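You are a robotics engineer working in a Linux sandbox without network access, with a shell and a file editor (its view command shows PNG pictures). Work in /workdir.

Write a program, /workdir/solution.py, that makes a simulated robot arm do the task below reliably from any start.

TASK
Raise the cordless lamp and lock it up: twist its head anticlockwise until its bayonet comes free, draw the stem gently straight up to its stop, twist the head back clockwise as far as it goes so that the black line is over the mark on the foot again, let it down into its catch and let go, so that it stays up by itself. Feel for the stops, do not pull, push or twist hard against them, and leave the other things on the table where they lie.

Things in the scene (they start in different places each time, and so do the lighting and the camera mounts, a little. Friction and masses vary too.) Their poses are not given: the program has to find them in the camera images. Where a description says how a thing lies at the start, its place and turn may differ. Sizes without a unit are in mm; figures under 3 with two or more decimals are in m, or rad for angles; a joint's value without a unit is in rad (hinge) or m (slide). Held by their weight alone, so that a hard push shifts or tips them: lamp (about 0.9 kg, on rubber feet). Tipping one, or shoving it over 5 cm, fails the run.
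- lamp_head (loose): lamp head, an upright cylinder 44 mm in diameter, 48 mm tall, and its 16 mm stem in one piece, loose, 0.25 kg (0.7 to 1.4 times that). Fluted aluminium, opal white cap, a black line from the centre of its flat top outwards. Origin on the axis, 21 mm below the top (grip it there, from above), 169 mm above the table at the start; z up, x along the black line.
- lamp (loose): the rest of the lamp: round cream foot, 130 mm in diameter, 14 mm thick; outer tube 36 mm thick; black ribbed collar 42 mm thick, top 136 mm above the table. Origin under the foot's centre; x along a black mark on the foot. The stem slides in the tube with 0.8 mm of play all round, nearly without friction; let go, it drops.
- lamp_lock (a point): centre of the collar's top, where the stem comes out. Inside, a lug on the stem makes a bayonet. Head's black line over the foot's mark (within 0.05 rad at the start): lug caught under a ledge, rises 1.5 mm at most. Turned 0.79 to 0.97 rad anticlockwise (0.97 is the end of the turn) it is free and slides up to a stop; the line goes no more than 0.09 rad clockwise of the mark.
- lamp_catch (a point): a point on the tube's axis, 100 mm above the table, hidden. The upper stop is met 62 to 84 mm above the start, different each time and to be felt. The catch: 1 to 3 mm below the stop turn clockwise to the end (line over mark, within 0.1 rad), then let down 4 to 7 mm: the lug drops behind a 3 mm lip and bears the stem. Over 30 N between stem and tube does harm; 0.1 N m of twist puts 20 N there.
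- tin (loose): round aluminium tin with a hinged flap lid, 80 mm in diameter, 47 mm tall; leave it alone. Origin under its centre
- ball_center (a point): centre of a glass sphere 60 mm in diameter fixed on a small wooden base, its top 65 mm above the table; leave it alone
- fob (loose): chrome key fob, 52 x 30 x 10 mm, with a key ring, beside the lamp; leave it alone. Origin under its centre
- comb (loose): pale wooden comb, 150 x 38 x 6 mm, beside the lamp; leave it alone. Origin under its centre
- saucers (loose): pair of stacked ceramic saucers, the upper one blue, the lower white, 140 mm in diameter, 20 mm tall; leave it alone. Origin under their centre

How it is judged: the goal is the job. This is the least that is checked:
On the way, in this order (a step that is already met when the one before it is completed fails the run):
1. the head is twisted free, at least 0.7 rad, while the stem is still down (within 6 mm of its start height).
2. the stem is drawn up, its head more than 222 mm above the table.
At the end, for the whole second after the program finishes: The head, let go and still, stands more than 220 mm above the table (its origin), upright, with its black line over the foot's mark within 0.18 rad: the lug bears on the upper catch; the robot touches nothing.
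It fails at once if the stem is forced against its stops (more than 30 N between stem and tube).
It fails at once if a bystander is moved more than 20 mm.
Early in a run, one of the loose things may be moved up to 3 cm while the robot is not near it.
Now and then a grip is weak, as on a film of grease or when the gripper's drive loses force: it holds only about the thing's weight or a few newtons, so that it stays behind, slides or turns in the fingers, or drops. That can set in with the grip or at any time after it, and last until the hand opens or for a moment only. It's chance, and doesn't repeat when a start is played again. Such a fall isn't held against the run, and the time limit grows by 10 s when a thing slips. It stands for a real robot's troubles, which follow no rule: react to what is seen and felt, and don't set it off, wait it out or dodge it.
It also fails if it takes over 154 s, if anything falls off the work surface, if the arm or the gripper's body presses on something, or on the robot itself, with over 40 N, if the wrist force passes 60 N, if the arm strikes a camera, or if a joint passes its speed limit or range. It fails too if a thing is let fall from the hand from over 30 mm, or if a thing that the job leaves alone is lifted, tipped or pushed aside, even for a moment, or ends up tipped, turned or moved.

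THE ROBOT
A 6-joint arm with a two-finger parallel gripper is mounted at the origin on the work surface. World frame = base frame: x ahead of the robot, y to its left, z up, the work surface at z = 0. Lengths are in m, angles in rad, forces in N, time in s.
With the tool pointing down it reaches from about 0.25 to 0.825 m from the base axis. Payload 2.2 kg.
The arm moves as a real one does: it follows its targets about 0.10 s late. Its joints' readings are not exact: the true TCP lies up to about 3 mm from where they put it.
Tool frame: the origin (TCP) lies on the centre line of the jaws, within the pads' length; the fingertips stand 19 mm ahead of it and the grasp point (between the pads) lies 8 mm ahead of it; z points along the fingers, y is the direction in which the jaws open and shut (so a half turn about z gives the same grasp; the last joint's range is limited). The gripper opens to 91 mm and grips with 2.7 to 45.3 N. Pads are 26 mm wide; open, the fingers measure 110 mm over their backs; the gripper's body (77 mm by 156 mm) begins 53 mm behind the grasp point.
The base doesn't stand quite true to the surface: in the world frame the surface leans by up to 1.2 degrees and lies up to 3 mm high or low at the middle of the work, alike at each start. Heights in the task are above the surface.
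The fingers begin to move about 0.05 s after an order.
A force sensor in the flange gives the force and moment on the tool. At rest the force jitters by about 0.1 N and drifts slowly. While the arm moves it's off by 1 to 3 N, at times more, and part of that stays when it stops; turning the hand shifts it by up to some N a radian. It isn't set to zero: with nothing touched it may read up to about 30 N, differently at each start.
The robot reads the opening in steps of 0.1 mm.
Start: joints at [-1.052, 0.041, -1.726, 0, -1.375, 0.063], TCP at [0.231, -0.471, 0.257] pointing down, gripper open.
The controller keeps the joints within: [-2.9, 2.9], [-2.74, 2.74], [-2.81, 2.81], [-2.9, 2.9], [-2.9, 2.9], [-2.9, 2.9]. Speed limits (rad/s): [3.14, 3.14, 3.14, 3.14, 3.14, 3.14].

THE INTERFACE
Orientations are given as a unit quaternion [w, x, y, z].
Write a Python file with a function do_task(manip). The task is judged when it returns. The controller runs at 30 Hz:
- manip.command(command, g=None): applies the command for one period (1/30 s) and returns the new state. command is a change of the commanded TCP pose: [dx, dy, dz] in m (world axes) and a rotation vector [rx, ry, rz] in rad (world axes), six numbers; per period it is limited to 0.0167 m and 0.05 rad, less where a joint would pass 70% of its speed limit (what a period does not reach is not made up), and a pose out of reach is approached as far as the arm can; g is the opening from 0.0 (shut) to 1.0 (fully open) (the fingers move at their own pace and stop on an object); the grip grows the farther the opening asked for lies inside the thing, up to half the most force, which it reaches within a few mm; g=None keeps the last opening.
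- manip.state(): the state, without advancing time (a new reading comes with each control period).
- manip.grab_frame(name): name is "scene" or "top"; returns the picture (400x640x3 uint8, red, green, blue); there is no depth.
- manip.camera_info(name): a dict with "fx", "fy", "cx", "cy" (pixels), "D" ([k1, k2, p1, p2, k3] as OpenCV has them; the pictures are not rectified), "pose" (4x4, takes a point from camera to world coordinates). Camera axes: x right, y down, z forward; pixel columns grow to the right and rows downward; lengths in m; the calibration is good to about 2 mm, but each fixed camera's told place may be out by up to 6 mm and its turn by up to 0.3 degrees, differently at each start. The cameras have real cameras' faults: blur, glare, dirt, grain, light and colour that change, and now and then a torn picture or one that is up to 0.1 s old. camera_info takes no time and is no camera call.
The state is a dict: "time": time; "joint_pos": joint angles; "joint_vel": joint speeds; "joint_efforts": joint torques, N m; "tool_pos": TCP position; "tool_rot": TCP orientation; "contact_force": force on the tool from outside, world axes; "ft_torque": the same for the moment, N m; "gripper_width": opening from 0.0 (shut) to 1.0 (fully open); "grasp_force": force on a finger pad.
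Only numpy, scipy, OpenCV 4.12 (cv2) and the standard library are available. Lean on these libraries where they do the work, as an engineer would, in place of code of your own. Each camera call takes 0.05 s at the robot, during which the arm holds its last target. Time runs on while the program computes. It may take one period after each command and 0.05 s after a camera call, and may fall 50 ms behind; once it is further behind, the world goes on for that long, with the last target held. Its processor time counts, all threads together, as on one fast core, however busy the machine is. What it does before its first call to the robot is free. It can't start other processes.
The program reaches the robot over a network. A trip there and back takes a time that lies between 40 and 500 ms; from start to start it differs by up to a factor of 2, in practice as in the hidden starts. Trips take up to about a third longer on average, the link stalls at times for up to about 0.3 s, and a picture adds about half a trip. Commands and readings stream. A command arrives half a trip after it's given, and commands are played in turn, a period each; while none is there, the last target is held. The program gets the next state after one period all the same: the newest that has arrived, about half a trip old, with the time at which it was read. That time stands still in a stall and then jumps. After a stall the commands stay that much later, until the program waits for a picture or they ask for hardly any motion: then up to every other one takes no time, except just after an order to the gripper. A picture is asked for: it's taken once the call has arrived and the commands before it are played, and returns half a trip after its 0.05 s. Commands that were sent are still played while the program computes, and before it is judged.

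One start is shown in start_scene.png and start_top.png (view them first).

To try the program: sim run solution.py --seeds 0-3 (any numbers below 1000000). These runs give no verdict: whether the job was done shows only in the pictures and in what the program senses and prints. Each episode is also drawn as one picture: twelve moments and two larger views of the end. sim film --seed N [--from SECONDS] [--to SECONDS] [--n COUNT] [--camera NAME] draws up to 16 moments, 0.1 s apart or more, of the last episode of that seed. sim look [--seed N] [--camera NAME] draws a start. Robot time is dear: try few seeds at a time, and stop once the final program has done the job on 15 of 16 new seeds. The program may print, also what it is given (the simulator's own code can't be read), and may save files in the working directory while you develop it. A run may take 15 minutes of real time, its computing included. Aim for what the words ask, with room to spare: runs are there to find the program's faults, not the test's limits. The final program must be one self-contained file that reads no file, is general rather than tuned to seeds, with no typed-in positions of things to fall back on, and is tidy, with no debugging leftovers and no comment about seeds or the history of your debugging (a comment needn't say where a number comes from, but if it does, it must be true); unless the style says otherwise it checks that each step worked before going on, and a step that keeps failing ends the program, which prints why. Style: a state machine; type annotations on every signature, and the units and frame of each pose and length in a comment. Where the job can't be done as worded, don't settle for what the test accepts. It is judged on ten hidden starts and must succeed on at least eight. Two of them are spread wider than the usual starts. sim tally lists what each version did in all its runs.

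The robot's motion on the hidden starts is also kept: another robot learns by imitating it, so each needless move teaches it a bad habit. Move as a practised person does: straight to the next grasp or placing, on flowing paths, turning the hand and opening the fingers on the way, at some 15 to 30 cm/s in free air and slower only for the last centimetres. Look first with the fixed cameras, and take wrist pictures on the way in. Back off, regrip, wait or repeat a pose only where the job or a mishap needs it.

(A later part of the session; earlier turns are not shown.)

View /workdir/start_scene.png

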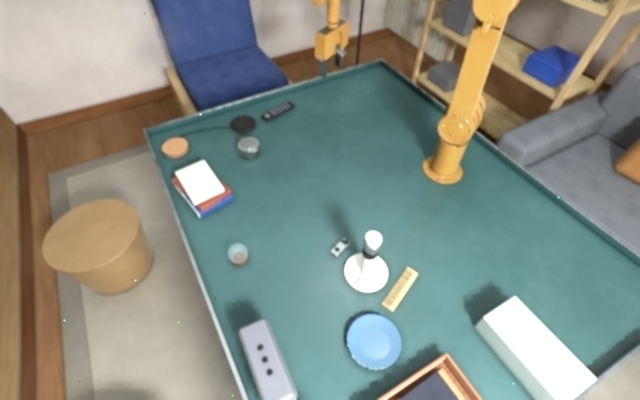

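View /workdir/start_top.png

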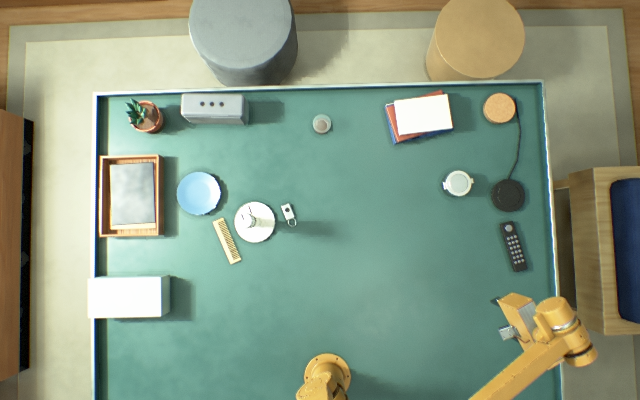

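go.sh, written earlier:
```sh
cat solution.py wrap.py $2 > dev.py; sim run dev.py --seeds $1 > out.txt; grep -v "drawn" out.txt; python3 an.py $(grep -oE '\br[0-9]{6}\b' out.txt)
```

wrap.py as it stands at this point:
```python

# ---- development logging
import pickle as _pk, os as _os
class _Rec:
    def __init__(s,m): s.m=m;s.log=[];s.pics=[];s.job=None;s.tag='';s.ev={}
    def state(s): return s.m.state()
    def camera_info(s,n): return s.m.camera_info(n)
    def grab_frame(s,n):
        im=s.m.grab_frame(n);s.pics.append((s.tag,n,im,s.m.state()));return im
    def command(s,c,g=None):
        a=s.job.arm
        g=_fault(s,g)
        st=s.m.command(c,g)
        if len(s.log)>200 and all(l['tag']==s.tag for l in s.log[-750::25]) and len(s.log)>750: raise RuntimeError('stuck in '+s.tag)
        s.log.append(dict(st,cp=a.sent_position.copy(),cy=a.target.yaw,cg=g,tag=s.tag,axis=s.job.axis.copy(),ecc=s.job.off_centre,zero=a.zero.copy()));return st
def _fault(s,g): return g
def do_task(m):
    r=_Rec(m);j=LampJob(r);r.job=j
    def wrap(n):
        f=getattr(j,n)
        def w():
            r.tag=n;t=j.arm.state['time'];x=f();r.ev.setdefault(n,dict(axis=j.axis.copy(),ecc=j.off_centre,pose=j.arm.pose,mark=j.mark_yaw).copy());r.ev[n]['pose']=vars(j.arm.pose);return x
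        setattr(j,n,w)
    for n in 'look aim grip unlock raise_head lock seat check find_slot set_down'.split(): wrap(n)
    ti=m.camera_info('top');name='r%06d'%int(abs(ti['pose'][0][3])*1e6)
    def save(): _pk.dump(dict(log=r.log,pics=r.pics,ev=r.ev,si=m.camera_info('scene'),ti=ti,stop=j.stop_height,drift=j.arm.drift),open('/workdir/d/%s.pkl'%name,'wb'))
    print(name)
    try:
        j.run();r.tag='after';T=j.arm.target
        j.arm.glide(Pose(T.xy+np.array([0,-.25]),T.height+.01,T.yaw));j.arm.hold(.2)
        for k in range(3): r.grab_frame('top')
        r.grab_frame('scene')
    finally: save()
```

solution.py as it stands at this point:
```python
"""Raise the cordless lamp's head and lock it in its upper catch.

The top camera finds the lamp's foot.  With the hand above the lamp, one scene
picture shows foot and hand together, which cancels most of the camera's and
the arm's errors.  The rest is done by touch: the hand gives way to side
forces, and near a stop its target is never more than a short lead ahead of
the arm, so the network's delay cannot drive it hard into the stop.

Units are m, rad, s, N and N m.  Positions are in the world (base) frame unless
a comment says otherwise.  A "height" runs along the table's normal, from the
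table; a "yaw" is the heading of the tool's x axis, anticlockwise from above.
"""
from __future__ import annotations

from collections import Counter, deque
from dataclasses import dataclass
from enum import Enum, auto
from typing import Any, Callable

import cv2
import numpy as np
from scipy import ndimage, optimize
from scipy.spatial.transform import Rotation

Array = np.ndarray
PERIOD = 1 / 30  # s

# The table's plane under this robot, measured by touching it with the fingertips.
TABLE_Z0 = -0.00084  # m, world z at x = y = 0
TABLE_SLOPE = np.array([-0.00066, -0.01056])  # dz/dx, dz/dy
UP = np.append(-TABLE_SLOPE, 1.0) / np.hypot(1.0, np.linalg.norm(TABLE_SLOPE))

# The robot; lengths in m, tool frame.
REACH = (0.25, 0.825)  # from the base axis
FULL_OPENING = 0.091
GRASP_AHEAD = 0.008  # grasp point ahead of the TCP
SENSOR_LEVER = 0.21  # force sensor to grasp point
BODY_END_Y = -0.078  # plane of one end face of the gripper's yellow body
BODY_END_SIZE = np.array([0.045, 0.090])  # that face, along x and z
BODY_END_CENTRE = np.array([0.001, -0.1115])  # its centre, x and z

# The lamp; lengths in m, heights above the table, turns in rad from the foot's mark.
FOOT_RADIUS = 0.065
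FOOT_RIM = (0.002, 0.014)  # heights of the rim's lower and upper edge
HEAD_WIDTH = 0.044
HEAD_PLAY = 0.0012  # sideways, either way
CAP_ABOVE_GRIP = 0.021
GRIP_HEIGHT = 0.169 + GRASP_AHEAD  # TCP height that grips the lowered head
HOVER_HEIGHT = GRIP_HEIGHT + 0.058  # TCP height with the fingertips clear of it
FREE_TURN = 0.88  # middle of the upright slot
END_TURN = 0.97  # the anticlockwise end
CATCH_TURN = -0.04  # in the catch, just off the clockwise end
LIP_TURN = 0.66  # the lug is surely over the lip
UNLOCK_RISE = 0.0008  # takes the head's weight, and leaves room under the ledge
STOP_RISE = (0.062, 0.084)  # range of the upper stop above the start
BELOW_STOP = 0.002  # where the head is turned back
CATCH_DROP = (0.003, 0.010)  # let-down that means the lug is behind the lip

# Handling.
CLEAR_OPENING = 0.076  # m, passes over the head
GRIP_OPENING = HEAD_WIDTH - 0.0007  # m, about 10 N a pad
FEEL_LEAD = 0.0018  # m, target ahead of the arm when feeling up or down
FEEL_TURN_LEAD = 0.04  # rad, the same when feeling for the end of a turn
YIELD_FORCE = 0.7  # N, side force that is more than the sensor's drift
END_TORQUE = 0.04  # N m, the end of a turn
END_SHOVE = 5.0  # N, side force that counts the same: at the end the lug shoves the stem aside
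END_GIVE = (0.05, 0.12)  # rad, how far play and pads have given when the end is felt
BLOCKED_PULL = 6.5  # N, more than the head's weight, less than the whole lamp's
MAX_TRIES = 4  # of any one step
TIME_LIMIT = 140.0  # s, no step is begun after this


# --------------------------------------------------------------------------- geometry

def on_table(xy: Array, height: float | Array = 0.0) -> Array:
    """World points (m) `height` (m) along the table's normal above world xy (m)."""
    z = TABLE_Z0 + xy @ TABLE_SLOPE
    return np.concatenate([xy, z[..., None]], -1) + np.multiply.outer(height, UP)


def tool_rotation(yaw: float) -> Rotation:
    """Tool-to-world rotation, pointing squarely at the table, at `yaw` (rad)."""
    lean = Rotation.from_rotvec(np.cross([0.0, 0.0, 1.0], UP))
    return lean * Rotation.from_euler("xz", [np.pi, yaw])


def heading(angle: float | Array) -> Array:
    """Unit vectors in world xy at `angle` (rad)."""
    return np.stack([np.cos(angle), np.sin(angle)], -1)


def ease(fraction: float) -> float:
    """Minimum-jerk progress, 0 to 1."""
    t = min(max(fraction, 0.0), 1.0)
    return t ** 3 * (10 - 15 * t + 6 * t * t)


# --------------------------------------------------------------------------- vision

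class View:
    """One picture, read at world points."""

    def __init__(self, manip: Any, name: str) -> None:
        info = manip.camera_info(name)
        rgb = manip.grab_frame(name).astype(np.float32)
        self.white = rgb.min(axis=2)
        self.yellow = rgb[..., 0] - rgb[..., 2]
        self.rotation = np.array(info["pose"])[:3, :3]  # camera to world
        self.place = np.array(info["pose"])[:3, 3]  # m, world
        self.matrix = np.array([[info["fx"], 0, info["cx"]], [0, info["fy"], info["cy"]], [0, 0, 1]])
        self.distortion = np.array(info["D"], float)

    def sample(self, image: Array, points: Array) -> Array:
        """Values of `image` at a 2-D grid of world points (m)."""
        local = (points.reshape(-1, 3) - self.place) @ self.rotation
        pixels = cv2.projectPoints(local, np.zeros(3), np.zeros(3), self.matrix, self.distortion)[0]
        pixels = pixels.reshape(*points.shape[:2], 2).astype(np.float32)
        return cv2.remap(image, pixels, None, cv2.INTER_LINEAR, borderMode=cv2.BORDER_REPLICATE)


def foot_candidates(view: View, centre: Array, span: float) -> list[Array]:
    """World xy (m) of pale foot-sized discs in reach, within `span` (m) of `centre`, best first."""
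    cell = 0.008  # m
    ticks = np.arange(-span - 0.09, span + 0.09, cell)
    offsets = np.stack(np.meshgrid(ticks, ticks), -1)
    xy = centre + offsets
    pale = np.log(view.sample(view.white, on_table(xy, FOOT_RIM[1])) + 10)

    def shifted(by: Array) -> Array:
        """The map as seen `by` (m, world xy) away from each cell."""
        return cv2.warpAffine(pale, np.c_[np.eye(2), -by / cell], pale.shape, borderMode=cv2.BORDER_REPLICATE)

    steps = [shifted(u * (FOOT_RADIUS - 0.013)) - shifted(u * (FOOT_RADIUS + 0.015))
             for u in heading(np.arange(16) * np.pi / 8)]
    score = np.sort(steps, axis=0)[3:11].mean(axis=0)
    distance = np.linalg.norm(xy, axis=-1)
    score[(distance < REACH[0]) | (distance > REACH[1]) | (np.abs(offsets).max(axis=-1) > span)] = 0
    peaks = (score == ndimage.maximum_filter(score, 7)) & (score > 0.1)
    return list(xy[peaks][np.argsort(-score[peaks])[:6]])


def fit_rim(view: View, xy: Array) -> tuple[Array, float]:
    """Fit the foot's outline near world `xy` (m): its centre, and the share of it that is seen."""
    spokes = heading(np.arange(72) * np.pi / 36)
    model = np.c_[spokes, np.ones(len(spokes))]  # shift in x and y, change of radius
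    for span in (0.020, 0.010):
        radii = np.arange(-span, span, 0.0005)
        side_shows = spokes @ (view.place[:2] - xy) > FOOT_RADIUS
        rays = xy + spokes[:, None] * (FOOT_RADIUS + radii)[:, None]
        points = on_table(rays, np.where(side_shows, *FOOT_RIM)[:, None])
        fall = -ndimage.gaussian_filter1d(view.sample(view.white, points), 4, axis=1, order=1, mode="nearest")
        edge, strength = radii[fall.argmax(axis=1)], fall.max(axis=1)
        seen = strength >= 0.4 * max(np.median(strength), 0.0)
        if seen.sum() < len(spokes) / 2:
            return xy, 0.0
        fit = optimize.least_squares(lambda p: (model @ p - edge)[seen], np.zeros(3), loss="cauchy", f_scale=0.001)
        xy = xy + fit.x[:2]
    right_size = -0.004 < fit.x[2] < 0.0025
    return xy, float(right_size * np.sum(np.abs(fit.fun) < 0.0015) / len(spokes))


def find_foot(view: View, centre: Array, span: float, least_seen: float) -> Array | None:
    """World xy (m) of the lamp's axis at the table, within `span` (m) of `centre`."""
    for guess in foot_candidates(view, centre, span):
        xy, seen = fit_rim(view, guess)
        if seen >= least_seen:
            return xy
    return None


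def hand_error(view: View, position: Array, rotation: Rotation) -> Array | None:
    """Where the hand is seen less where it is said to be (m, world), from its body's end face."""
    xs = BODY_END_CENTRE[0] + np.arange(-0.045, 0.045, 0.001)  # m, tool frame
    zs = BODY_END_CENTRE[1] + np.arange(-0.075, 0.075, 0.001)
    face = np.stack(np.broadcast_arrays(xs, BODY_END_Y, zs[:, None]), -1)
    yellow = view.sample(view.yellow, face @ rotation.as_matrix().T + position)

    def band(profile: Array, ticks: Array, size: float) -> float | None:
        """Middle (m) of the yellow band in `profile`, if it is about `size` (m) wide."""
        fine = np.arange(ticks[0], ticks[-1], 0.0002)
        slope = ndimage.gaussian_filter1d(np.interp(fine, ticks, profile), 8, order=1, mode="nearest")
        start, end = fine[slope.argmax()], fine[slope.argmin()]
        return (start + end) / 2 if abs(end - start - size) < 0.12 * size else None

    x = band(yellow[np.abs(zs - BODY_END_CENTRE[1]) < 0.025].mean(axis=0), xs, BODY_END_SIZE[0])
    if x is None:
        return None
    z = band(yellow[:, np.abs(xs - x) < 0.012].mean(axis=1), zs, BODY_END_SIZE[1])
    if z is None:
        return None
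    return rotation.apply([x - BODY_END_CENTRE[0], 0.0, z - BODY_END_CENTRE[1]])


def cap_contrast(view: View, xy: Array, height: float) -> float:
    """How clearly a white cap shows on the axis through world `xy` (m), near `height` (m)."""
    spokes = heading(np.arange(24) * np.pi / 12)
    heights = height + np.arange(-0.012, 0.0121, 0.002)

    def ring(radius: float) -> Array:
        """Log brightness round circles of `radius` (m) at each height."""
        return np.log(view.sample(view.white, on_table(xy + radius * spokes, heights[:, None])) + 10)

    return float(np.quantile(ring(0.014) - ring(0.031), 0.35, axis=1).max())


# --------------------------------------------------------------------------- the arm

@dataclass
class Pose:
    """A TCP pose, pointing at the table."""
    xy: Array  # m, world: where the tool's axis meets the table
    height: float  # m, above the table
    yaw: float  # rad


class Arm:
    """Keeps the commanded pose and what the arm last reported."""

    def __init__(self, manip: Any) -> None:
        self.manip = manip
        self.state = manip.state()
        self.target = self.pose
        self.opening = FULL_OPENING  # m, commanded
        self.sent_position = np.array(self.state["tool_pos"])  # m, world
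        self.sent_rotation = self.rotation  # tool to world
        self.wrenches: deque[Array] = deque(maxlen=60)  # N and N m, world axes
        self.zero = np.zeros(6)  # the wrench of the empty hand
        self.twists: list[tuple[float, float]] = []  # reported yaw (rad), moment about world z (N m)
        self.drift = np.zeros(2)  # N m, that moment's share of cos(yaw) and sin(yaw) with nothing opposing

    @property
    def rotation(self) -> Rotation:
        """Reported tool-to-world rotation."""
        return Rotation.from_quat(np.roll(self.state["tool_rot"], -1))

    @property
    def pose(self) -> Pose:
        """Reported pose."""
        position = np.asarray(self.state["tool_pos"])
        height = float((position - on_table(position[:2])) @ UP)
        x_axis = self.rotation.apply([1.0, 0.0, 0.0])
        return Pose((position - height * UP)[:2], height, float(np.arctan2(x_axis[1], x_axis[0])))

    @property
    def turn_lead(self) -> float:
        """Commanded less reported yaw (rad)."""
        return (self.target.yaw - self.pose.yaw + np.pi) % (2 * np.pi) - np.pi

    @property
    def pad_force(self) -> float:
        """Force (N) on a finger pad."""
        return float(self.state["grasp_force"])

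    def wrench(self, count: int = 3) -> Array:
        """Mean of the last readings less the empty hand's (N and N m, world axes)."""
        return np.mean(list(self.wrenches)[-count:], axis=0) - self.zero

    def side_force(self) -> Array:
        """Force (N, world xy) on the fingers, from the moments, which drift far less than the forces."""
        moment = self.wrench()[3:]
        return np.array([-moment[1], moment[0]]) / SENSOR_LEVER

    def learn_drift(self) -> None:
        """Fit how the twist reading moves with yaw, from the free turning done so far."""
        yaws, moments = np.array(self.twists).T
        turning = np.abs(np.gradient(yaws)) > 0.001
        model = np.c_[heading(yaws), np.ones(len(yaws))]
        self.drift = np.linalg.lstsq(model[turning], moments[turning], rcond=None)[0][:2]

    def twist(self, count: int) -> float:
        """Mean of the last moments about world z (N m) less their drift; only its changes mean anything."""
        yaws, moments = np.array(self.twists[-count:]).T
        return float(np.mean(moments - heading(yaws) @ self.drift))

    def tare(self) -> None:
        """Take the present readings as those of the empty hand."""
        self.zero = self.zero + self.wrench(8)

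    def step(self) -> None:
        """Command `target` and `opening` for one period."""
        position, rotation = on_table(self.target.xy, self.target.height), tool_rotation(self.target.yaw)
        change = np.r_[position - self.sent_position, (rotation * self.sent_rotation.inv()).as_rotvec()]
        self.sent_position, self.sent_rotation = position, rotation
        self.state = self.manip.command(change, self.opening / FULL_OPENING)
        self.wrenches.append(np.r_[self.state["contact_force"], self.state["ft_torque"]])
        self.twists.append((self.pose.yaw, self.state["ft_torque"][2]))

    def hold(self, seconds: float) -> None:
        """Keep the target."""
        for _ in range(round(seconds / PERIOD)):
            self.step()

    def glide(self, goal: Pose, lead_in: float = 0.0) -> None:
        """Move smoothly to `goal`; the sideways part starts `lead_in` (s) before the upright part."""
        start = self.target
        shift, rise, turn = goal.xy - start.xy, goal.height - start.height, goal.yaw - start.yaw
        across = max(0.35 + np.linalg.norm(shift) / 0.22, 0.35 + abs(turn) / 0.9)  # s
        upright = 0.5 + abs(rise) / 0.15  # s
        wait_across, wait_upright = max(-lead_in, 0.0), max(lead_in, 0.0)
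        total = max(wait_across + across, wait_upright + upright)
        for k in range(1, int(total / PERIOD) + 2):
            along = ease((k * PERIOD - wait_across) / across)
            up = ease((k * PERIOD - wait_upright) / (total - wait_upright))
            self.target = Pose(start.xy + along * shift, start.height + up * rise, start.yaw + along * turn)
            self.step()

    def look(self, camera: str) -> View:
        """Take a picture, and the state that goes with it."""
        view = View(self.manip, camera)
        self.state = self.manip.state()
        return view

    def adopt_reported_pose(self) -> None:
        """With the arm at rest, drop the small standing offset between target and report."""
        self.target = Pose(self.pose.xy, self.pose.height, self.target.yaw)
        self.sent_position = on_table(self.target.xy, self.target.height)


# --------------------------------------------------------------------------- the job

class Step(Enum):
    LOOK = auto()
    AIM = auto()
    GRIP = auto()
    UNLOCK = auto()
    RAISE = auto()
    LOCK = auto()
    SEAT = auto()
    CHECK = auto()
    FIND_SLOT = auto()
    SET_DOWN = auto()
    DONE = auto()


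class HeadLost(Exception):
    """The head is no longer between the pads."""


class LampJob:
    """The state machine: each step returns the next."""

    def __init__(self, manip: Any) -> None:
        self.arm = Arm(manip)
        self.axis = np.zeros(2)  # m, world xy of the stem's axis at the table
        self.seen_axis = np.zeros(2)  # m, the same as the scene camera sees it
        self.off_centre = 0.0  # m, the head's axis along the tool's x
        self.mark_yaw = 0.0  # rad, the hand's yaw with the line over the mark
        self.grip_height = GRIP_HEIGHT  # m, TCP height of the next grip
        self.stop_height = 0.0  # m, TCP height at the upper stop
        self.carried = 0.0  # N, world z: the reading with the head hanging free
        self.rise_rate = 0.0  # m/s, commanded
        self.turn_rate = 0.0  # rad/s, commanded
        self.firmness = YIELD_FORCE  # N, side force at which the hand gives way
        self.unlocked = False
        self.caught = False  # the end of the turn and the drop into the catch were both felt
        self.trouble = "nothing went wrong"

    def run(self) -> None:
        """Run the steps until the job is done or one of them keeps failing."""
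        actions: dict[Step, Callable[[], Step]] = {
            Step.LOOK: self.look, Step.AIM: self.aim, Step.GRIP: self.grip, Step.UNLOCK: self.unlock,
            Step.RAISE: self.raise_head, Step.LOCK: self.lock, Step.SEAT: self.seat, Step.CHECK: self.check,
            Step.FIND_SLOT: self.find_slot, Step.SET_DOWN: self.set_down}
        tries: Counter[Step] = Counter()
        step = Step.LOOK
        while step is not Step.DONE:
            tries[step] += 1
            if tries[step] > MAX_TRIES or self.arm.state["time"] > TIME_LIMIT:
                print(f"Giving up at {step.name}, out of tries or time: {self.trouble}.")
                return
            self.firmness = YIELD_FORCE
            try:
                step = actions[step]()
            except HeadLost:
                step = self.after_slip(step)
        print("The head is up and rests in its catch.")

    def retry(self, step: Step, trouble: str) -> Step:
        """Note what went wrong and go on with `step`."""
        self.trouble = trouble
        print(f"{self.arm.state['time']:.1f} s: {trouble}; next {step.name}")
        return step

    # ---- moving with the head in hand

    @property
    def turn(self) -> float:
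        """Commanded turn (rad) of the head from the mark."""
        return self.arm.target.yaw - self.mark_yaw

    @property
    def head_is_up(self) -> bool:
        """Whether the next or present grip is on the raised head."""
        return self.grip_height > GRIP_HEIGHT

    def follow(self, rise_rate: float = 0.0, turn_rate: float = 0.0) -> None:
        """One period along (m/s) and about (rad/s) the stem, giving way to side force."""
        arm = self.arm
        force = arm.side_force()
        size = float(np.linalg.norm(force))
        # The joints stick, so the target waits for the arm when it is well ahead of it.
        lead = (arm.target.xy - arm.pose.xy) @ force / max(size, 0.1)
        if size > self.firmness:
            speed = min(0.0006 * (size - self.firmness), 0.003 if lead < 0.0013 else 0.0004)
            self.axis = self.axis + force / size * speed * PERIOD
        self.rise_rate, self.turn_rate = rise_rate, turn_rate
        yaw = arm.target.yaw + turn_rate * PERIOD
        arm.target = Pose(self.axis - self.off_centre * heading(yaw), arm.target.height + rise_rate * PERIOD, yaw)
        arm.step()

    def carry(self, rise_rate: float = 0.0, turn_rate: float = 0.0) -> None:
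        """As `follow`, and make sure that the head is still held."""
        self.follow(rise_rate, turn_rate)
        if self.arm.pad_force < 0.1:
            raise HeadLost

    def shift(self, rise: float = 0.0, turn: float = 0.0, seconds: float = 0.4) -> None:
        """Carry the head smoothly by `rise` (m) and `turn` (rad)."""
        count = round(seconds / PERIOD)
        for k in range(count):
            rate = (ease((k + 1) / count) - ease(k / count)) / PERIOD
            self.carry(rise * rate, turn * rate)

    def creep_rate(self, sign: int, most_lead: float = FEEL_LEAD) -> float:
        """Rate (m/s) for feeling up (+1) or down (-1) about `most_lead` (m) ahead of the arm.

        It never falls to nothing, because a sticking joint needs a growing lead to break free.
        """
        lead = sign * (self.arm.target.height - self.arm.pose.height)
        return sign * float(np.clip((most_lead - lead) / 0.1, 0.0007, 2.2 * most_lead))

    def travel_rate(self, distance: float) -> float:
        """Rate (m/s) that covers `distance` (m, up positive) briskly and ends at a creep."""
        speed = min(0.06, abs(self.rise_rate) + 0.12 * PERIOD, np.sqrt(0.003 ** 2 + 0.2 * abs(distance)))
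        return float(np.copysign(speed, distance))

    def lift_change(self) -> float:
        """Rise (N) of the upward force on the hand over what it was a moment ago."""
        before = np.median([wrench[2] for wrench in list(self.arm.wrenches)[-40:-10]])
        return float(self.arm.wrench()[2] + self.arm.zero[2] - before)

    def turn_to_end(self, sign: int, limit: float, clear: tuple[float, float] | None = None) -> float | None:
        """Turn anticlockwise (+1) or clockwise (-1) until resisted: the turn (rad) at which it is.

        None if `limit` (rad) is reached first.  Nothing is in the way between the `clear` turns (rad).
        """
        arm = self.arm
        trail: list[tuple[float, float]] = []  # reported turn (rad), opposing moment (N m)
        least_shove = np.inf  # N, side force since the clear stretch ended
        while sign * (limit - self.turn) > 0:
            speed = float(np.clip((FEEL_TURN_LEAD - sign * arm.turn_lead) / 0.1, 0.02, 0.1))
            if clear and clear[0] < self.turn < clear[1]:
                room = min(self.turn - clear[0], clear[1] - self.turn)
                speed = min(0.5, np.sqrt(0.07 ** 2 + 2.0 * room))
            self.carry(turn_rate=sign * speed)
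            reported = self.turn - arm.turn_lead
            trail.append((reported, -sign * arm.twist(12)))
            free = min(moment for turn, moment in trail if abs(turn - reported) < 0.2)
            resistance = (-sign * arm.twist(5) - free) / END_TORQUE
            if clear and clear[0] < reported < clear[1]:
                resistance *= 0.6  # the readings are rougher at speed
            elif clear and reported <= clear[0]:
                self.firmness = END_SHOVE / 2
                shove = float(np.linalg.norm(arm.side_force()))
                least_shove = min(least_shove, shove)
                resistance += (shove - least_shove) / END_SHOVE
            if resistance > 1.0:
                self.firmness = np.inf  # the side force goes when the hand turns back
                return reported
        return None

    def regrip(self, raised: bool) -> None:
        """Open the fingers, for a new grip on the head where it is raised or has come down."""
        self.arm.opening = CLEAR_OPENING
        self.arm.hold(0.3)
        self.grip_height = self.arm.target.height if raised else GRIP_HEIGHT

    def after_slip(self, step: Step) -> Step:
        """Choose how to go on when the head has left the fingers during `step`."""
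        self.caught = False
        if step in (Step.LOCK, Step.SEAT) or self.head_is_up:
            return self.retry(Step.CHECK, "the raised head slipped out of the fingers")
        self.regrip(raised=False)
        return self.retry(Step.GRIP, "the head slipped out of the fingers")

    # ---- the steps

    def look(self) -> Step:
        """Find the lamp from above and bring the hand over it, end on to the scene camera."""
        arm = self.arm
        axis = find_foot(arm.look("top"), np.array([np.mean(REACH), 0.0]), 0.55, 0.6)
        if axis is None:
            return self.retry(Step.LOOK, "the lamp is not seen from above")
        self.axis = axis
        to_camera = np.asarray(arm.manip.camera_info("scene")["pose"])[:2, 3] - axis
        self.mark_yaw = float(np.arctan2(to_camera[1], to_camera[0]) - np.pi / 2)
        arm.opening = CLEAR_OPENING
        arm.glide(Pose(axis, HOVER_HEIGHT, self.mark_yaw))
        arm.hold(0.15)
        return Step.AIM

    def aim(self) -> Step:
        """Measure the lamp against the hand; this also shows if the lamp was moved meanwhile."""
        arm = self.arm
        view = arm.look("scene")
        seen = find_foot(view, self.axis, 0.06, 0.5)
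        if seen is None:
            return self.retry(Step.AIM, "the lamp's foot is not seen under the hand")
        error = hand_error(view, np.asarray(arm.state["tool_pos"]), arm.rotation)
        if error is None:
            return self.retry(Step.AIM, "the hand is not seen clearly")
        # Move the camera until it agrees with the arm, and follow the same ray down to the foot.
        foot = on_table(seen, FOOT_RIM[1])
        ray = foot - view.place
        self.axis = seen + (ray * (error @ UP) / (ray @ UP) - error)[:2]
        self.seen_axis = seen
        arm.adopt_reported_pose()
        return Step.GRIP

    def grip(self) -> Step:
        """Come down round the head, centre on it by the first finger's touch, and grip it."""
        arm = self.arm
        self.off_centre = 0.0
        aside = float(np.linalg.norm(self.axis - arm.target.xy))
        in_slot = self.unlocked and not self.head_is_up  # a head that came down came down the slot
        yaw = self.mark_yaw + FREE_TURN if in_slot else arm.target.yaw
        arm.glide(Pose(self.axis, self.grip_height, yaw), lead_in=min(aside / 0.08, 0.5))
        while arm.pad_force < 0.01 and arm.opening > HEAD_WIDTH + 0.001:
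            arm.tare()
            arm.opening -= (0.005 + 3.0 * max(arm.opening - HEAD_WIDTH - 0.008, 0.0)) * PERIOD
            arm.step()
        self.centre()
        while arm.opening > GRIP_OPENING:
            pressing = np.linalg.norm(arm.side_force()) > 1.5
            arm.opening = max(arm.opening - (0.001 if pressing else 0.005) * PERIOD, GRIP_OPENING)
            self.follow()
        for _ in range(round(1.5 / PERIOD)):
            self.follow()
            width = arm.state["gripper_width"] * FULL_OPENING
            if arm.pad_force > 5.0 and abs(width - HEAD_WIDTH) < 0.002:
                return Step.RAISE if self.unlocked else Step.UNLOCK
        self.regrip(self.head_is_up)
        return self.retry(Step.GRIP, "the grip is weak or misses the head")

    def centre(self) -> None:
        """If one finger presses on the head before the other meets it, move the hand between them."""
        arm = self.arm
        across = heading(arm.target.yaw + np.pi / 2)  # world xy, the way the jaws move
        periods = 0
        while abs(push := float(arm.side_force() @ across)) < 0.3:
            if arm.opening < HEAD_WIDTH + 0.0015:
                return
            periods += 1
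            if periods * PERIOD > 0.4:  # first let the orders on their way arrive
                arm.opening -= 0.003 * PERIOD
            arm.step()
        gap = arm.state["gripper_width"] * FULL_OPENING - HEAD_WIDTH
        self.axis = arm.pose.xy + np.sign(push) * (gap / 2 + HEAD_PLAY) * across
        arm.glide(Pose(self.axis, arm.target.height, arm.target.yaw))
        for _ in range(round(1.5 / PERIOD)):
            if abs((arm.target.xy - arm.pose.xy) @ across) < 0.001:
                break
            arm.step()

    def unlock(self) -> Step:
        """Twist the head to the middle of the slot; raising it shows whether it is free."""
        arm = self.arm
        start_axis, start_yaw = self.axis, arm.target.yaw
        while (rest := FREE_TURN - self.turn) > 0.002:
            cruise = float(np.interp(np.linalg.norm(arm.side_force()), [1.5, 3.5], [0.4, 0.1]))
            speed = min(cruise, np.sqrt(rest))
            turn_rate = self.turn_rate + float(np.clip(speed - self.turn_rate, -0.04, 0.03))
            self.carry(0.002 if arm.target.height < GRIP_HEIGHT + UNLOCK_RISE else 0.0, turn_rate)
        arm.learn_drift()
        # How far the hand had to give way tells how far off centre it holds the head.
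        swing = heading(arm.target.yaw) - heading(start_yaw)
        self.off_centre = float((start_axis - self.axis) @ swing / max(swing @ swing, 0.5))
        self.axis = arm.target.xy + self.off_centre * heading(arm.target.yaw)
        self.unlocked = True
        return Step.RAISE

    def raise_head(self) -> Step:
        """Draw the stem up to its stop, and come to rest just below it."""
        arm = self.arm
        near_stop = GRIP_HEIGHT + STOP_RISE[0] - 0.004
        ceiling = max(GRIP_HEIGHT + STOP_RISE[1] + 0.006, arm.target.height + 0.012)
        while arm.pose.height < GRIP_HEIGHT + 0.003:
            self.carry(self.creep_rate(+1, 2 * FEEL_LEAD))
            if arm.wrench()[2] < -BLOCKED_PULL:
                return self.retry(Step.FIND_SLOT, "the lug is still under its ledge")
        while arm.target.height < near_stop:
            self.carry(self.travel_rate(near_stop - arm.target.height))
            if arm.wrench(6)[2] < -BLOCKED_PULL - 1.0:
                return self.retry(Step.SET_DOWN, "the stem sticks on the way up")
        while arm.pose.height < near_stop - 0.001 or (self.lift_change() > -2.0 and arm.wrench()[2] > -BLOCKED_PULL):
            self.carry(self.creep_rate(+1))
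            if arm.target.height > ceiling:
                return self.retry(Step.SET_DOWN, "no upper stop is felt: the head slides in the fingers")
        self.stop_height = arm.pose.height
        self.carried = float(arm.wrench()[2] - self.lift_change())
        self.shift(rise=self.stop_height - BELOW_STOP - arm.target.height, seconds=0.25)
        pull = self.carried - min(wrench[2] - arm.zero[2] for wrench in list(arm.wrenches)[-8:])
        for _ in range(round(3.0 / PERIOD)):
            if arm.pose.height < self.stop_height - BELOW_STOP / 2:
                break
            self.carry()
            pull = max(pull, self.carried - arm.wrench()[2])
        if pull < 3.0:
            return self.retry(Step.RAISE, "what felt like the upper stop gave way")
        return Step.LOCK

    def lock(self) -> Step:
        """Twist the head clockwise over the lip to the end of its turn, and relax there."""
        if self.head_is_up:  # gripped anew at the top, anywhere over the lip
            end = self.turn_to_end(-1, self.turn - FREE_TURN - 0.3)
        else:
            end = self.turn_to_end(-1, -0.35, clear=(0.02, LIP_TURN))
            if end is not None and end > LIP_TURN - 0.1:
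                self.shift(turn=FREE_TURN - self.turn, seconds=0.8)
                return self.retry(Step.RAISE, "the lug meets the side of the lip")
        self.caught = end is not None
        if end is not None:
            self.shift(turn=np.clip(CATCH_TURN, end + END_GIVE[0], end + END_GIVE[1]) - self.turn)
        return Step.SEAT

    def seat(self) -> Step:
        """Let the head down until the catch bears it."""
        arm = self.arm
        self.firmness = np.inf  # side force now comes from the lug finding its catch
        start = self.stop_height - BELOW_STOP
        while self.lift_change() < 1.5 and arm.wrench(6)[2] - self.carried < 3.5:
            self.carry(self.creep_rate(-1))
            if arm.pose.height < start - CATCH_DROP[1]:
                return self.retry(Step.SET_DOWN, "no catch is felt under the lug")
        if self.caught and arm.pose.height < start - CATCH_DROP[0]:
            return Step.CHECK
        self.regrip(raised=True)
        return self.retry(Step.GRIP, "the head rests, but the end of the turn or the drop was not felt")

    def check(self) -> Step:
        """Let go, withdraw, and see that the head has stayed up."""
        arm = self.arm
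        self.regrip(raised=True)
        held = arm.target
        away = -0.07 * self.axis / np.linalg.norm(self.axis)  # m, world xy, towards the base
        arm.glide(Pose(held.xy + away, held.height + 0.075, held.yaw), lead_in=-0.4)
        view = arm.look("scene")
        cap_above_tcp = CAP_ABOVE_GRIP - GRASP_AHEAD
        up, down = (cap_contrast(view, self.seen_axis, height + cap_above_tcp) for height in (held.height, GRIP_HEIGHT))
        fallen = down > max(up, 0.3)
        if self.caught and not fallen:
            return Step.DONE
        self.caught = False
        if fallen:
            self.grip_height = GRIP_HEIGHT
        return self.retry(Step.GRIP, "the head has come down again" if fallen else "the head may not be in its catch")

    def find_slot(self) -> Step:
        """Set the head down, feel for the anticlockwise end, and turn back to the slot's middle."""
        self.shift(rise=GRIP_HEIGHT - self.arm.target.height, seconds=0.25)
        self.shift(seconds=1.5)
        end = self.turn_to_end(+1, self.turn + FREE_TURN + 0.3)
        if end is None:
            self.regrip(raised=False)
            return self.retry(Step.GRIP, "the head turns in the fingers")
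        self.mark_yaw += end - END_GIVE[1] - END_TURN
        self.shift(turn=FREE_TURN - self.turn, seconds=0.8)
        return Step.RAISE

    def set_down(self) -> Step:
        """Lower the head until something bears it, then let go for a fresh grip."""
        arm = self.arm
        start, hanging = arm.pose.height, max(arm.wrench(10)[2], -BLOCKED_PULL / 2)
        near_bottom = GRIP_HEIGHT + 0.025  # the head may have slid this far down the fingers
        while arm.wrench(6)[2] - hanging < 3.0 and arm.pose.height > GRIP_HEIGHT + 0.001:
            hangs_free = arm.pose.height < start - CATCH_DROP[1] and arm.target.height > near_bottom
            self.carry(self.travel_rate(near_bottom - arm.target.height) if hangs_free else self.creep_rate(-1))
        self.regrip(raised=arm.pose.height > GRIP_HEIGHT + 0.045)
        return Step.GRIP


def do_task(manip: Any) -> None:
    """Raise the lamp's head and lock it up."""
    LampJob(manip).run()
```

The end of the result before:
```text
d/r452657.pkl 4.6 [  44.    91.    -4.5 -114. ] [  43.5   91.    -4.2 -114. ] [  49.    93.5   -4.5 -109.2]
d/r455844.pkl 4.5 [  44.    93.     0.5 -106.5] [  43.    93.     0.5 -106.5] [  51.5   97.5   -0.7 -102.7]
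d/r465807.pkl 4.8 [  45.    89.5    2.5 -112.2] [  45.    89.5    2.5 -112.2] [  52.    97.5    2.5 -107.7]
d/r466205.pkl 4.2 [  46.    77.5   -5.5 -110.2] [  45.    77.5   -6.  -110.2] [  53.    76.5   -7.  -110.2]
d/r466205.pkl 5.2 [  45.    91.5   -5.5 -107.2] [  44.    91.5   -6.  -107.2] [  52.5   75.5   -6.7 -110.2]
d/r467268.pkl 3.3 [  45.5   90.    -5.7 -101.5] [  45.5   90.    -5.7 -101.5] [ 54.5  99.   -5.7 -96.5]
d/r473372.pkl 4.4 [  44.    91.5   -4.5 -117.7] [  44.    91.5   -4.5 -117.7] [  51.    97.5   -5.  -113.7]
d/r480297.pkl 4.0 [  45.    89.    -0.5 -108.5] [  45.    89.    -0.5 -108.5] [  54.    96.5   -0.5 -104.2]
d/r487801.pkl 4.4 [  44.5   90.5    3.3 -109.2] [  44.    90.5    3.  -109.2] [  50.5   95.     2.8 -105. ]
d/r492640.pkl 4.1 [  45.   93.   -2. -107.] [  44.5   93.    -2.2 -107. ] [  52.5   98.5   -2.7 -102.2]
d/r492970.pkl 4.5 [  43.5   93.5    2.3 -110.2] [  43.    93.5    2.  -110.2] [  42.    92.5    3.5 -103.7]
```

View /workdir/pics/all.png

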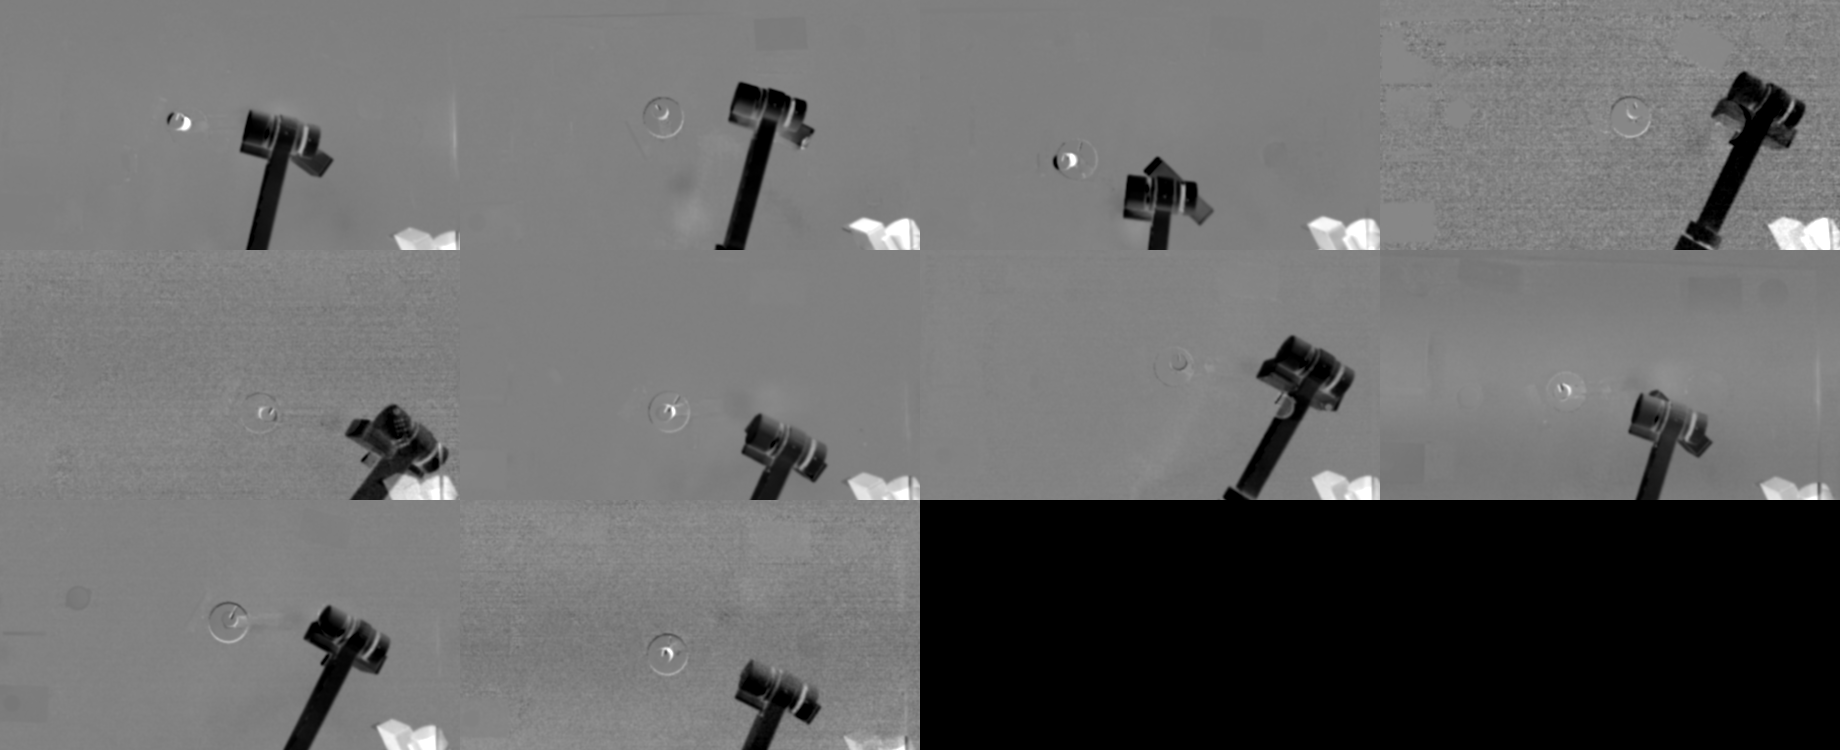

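```bash
cd /workdir; python3 - <<'E'
s=open('solution.py').read()
def rep(a,b):
    global s
    assert s.count(a)==1,a
    s=s.replace(a,b)
def between(a,b,new):
    global s
    i=s.index(a);j=s.index(b,i);s=s[:i]+new+s[j:]
between('        """Middle (m) of the yellow band','    x = band(','''        """Middle (m) of the yellow band `size` (m) wide in `profile`, if both its edges show."""
        fine = np.arange(ticks[0], ticks[-1], 0.0002)
        slope = ndimage.gaussian_filter1d(np.interp(fine, ticks, profile), 8, order=1, mode="nearest")
        width = round(size / 0.0002)
        rising, falling = slope[:-width], -slope[width:]
        best = np.argmax(rising + falling)
        clear = min(rising[best], falling[best]) > 0.3 * np.abs(slope).max()
        return fine[best] + size / 2 if clear else None

''')
rep("np.array([0.045, 0.090])","np.array([0.0446, 0.0912])")
rep("FEEL_LEAD = 0.0018  # m, target ahead of the arm when feeling up or down","FEEL_LEAD = 0.0023  # m, the most the target runs ahead of the arm when feeling up or down")
rep("FEEL_TURN_LEAD = 0.04 ","FEEL_TURN_LEAD = 0.06 ")
rep("(most_lead - lead) / 0.1, 0.0007, 2.2 * most_lead)","(most_lead - lead) / 0.35, 0.0007, 1.4 * most_lead)")
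rep("about `most_lead` (m) ahead","up to `most_lead` (m) ahead")
rep("sign * arm.turn_lead) / 0.1, 0.02, 0.1)","sign * arm.turn_lead) / 0.3, 0.02, 0.1)")
rep("END_GIVE = (0.05, 0.12)","END_GIVE = (0.05, 0.17)")
rep("end - END_GIVE[1] - END_TURN","end - np.mean(END_GIVE) - END_TURN")
rep("self.turn_to_end(-1, -0.35,","self.turn_to_end(-1, -0.45,")
rep("MAX_TRIES = 4","MAX_TRIES = 6")
between("            free = min(moment","            if resistance > 1.0","""            free = np.quantile([moment for turn, moment in trail if abs(turn - reported) < 0.25], 0.1)
            resistance = (-sign * arm.twist(5) - free) / END_TORQUE
            if clear and reported <= clear[0]:
                self.firmness = END_SHOVE / 2
                shove = float(np.linalg.norm(arm.side_force()))
                least_shove = min(least_shove, shove)
                resistance += (shove - least_shove) / END_SHOVE
            if clear and CATCH_TURN < reported < clear[1]:
                resistance *= 0.6  # no end is due here, and the readings are rougher at speed
""")
between('        """Measure the lamp against the hand;','    def grip(self)','''        """Measure the lamp against the hand; this also shows if the lamp was moved meanwhile."""
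        arm = self.arm
        view = arm.look("scene")
        seen = find_foot(view, self.axis, 0.06, 0.5)
        if seen is None:
            return self.retry(Step.AIM, "the lamp's foot is not seen under the hand")
        error = hand_error(view, np.asarray(arm.state["tool_pos"]), arm.rotation)
        self.aimed = error is not None
        if error is None:
            if self.tries[Step.AIM] < 2:
                return self.retry(Step.AIM, "the hand is not seen clearly")
            error = np.zeros(3)
        # Move the camera until it agrees with the arm, and follow the same ray down to the foot.
        ray = on_table(seen, FOOT_RIM[1]) - view.place
        expected, self.axis = self.axis, seen + (ray * (error @ UP) / (ray @ UP) - error)[:2]
        self.seen_axis = seen
        if np.linalg.norm(self.axis - expected) > 0.013:
            return self.retry(Step.AIM, "the lamp is not where it was last seen")
        arm.adopt_reported_pose()
        return Step.GRIP

''')
rep("""        self.unlocked = False
""","""        self.aimed = False  # the lamp was measured against the hand
        self.unlocked = False
""")
rep("""        tries: Counter[Step] = Counter()
""","")
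rep("""            tries[step] += 1
            if tries[step] >""","""            self.tries[step] += 1
            if self.tries[step] >""")
rep("""        self.trouble = "nothing""","""        self.doubted_stop = False  # the last try at the upper stop was not convincing
        self.tries: Counter[Step] = Counter()
        self.trouble = "nothing""")
between("        while arm.pad_force < 0.01 and","        self.centre()","""        slow_from = HEAD_WIDTH + (0.008 if self.aimed else 0.022)  # m, where a finger may first touch
        arm.hold_until(lambda: arm.pad_force < TOUCH_FORCE, 1.0)
        while arm.pad_force < TOUCH_FORCE and arm.opening > HEAD_WIDTH + 0.001:
            arm.tare()
            arm.opening -= (0.005 + 3.0 * max(arm.opening - slow_from, 0.0)) * PERIOD
            arm.step()
""")
rep("""        self.regrip(self.head_is_up)
        return self.retry(Step.GRIP, "the grip is weak or misses the head")
""","""        missed = arm.pad_force < TOUCH_FORCE
        self.regrip(self.head_is_up)
        if not missed:
            return self.retry(Step.GRIP, "the grip is weak")
        if self.head_is_up:
            return self.retry(Step.CHECK, "the fingers miss the raised head")
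        arm.glide(Pose(arm.target.xy, HOVER_HEIGHT, self.mark_yaw))
        arm.hold(0.15)
        return self.retry(Step.AIM, "the fingers miss the head")
""")
rep("""        for _ in range(round(1.5 / PERIOD)):
            if abs((arm.target.xy - arm.pose.xy) @ across) < 0.001:
                break
            arm.step()
""","""        arm.hold_until(lambda: abs((arm.target.xy - arm.pose.xy) @ across) < 0.001, 1.5)
""")
rep("""    def glide(self""","""    def hold_until(self, done: Callable[[], bool], seconds: float) -> None:
        \"\"\"Keep the target until `done`, for at most `seconds`.\"\"\"
        for _ in range(round(seconds / PERIOD)):
            if done():
                return
            self.step()

    def glide(self""")
rep("YIELD_FORCE = 0.7","TOUCH_FORCE = 0.01  # N, on a pad\nYIELD_FORCE = 0.7")
between('        near_stop = GRIP_HEIGHT + STOP_RISE[0]','    def lock(self)','''        near_stop = arm.target.height if self.head_is_up else GRIP_HEIGHT + STOP_RISE[0] - 0.004
        ceiling = max(GRIP_HEIGHT + STOP_RISE[1] + 0.006, arm.target.height + 0.012)
        while arm.pose.height < GRIP_HEIGHT + 0.003:
            self.carry(self.creep_rate(+1, 2 * FEEL_LEAD))
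            if arm.wrench()[2] < -BLOCKED_PULL:
                return self.retry(Step.FIND_SLOT, "the lug is still under its ledge")
        while arm.target.height < near_stop:
            self.carry(self.travel_rate(near_stop - arm.target.height))
            if arm.wrench(6)[2] < -BLOCKED_PULL - 1.0:
                return self.retry(Step.SET_DOWN, "the stem sticks on the way up")
        while not self.feels_stop(near_stop):
            self.carry(self.creep_rate(+1))
            if arm.target.height > ceiling:
                return self.retry(Step.SET_DOWN, "no upper stop is felt: the head slides in the fingers")
        self.stop_height = arm.pose.height
        if self.back_off_stop() > 3.0:
            self.doubted_stop = False
            return Step.LOCK
        self.doubted_stop = not self.doubted_stop
        return self.retry(Step.RAISE if self.doubted_stop else Step.SET_DOWN, "what felt like the stop gave way")

    def feels_stop(self, near_stop: float) -> bool:
        """Whether the upper stop, which lies above TCP height `near_stop` (m), pulls on the hand."""
        steady = not self.head_is_up and self.arm.pose.height > near_stop  # the weight has long been taken up
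        return self.arm.wrench()[2] < -BLOCKED_PULL or (steady and self.lift_change() < -1.8)

    def back_off_stop(self) -> float:
        """Come down to just below the stop; returns the most (N) that it pulled meanwhile."""
        arm = self.arm
        hardest = arm.wrench()[2]
        self.shift(rise=self.stop_height - BELOW_STOP - arm.target.height, seconds=0.2)
        for _ in range(round(3.0 / PERIOD)):
            self.carry()
            hardest = min(hardest, arm.wrench()[2])
            if arm.pose.height < self.stop_height - BELOW_STOP / 2:
                break
        self.carried = float(arm.wrench()[2])
        return float(self.carried - hardest)

''')
open('solution.py','w').write(s)
s=open('wrap.py').read()
rep("r.ev.setdefault(n,dict(axis=j.axis.copy(),ecc=j.off_centre,pose=j.arm.pose,mark=j.mark_yaw).copy());r.ev[n]['pose']=vars(j.arm.pose)","r.ev[n]=dict(axis=j.axis.copy(),ecc=j.off_centre,pose=vars(j.arm.pose),mark=j.mark_yaw)")
open('wrap.py','w').write(s)
E
bash go.sh 11-16
```

```text
seed 11: ran (47.97 s)
  peaks : {'wrist_N': 10.96, 'joint_speed': 0.32}
    r462795
    The head is up and rests in its catch.
seed 12: ran (45.07 s, 0.07 s of it while the program computed)
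  peaks : {'wrist_N': 11.52, 'joint_speed': 0.27}
    r475439
    The head is up and rests in its catch.
seed 13: ran (49.13 s, 0.05 s of it while the program computed)
  peaks : {'wrist_N': 11.7, 'joint_speed': 0.26}
    r490124
    The head is up and rests in its catch.
seed 14: ran (45.92 s)
  peaks : {'wrist_N': 11.08, 'joint_speed': 0.27}
    r487001
    The head is up and rests in its catch.
seed 15: ran (43.63 s, 0.06 s of it while the program computed)
  peaks : {'wrist_N': 11.46, 'joint_speed': 0.25}
    r463257
    The head is up and rests in its catch.
seed 16: ran (36.42 s)
  peaks : {'wrist_N': 11.93, 'joint_speed': 0.23}
    r466751
    The head is up and rests in its catch.
6 run
r462795 look@1 | grip 5.8s S4.1 Z-0.5/3.6 M-10/10 | unloc 2.7s S0.2 Z-4.3/-0.1 M-5/48 | raise 15.8s S0.9 Z-11.9/-1.8 M-23/13 | lock 7.3s S4.4 Z-4.0/-1.7 M-15/35 | seat 3.2s S5.0 Z-4.3/-0.7 M-3/43 | check 1.4s S1.6 Z-1.3/6.4 M-22/9 | after@42
   aim err [ 0.4 -3.2] top err [-5.3 -6.6] ecc 0.0 stop 83.5 drop 5.2 endturn -0.098 final -0.007 line-mark -0.20 (mark moved 0.00, foot moved 1.9) cap up/down 0.61 0.02 
r475439 look@0 | grip 4.0s S0.1 Z0.0/0.0 M-4/2 | unloc 3.6s S5.0 Z-4.2/2.3 M-276/5 | raise 14.0s S1.1 Z-12.6/-2.1 M1/68 | lock 8.3s S3.7 Z-4.4/-2.2 M-4/55 | seat 2.8s S3.7 Z-4.1/-1.1 M-12/61 | check 1.4s S1.7 Z-1.2/3.9 M-14/43 | after@39
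   aim err [2.1 0.2] top err [-2.1  1.8] ecc -2.4 stop 81.7 drop 5.2 endturn -0.209 final -0.040 line-mark -1.34 (mark moved 0.00, foot moved 1.0) cap up/down 0.30 0.07 
r490124 look@1 | grip 4.3s S0.1 Z-0.0/0.0 M-3/4 | unloc 2.7s S1.6 Z-1.1/0.4 M-68/13 | raise 17.4s S3.3 Z-12.3/1.7 M0/57 | lock 7.8s S1.8 Z-4.9/-2.5 M-15/49 | seat 2.8s S2.0 Z-5.0/-1.6 M-2/27 | check 1.4s S0.7 Z-2.6/1.9 M-2/26 | after@43
   aim err [ 0.2 -0.2] top err [0.4 3.5] ecc -0.2 stop 82.5 drop 5.2 endturn -0.117 final -0.028 line-mark -1.70 (mark moved 0.02, foot moved 0.6) cap up/down 0.42 -0.09 
r487001 look@1 | grip 4.2s S0.9 Z-0.0/1.0 M-3/8 | unloc 2.7s S1.5 Z0.4/1.7 M-63/11 | raise 12.1s S1.1 Z-10.9/1.5 M-22/17 | lock 10.1s S3.4 Z-3.7/-1.4 M-26/34 | seat 3.5s S3.6 Z-3.0/-0.1 M-36/59 | check 1.4s S1.1 Z-0.6/6.4 M-21/2 | after@39
   aim err [-0.2  0.1] top err [-6.8  0.8] ecc 0.5 stop 72.3 drop 5.3 endturn -0.275 final -0.065 line-mark 0.02 (mark moved -0.10, foot moved 2.1) cap up/down 0.92 -0.03 
r463257 look@1 | grip 4.3s S0.0 Z-0.2/-0.2 M-2/1 | unloc 2.7s S0.3 Z-0.5/0.9 M-13/48 | raise 11.6s S1.4 Z-11.7/1.9 M-25/25 | lock 8.7s S2.3 Z-4.6/-2.0 M-31/29 | seat 2.9s S2.9 Z-4.0/-0.6 M-22/29 | check 1.4s S2.3 Z-0.8/6.3 M-35/3 | after@37
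   aim err [ 0.1 -0. ] top err [-3.4  0.8] ecc 0.0 stop 71.9 drop 5.2 endturn -0.183 final -0.040 line-mark 0.24 (mark moved 0.00, foot moved 0.8) cap up/down 1.00 0.12 
r466751 look@0 | grip 4.1s S0.1 Z0.0/0.1 M-1/4 | unloc 2.7s S0.6 Z-1.0/0.7 M-14/84 | raise 7.3s S2.3 Z-12.4/1.0 M-20/31 | lock 8.0s S2.5 Z-3.8/-2.0 M-17/31 | seat 2.9s S2.8 Z-3.8/-0.6 M-14/29 | check 1.4s S1.3 Z-1.2/5.6 M-21/9 | after@31
   aim err [-0.3 -0.1] top err [-3.  -6.4] ecc 0.0 stop 63.1 drop 5.3 endturn -0.189 final -0.040 line-mark 0.20 (mark moved -0.02, foot moved 2.4) cap up/down 0.67 0.13
```

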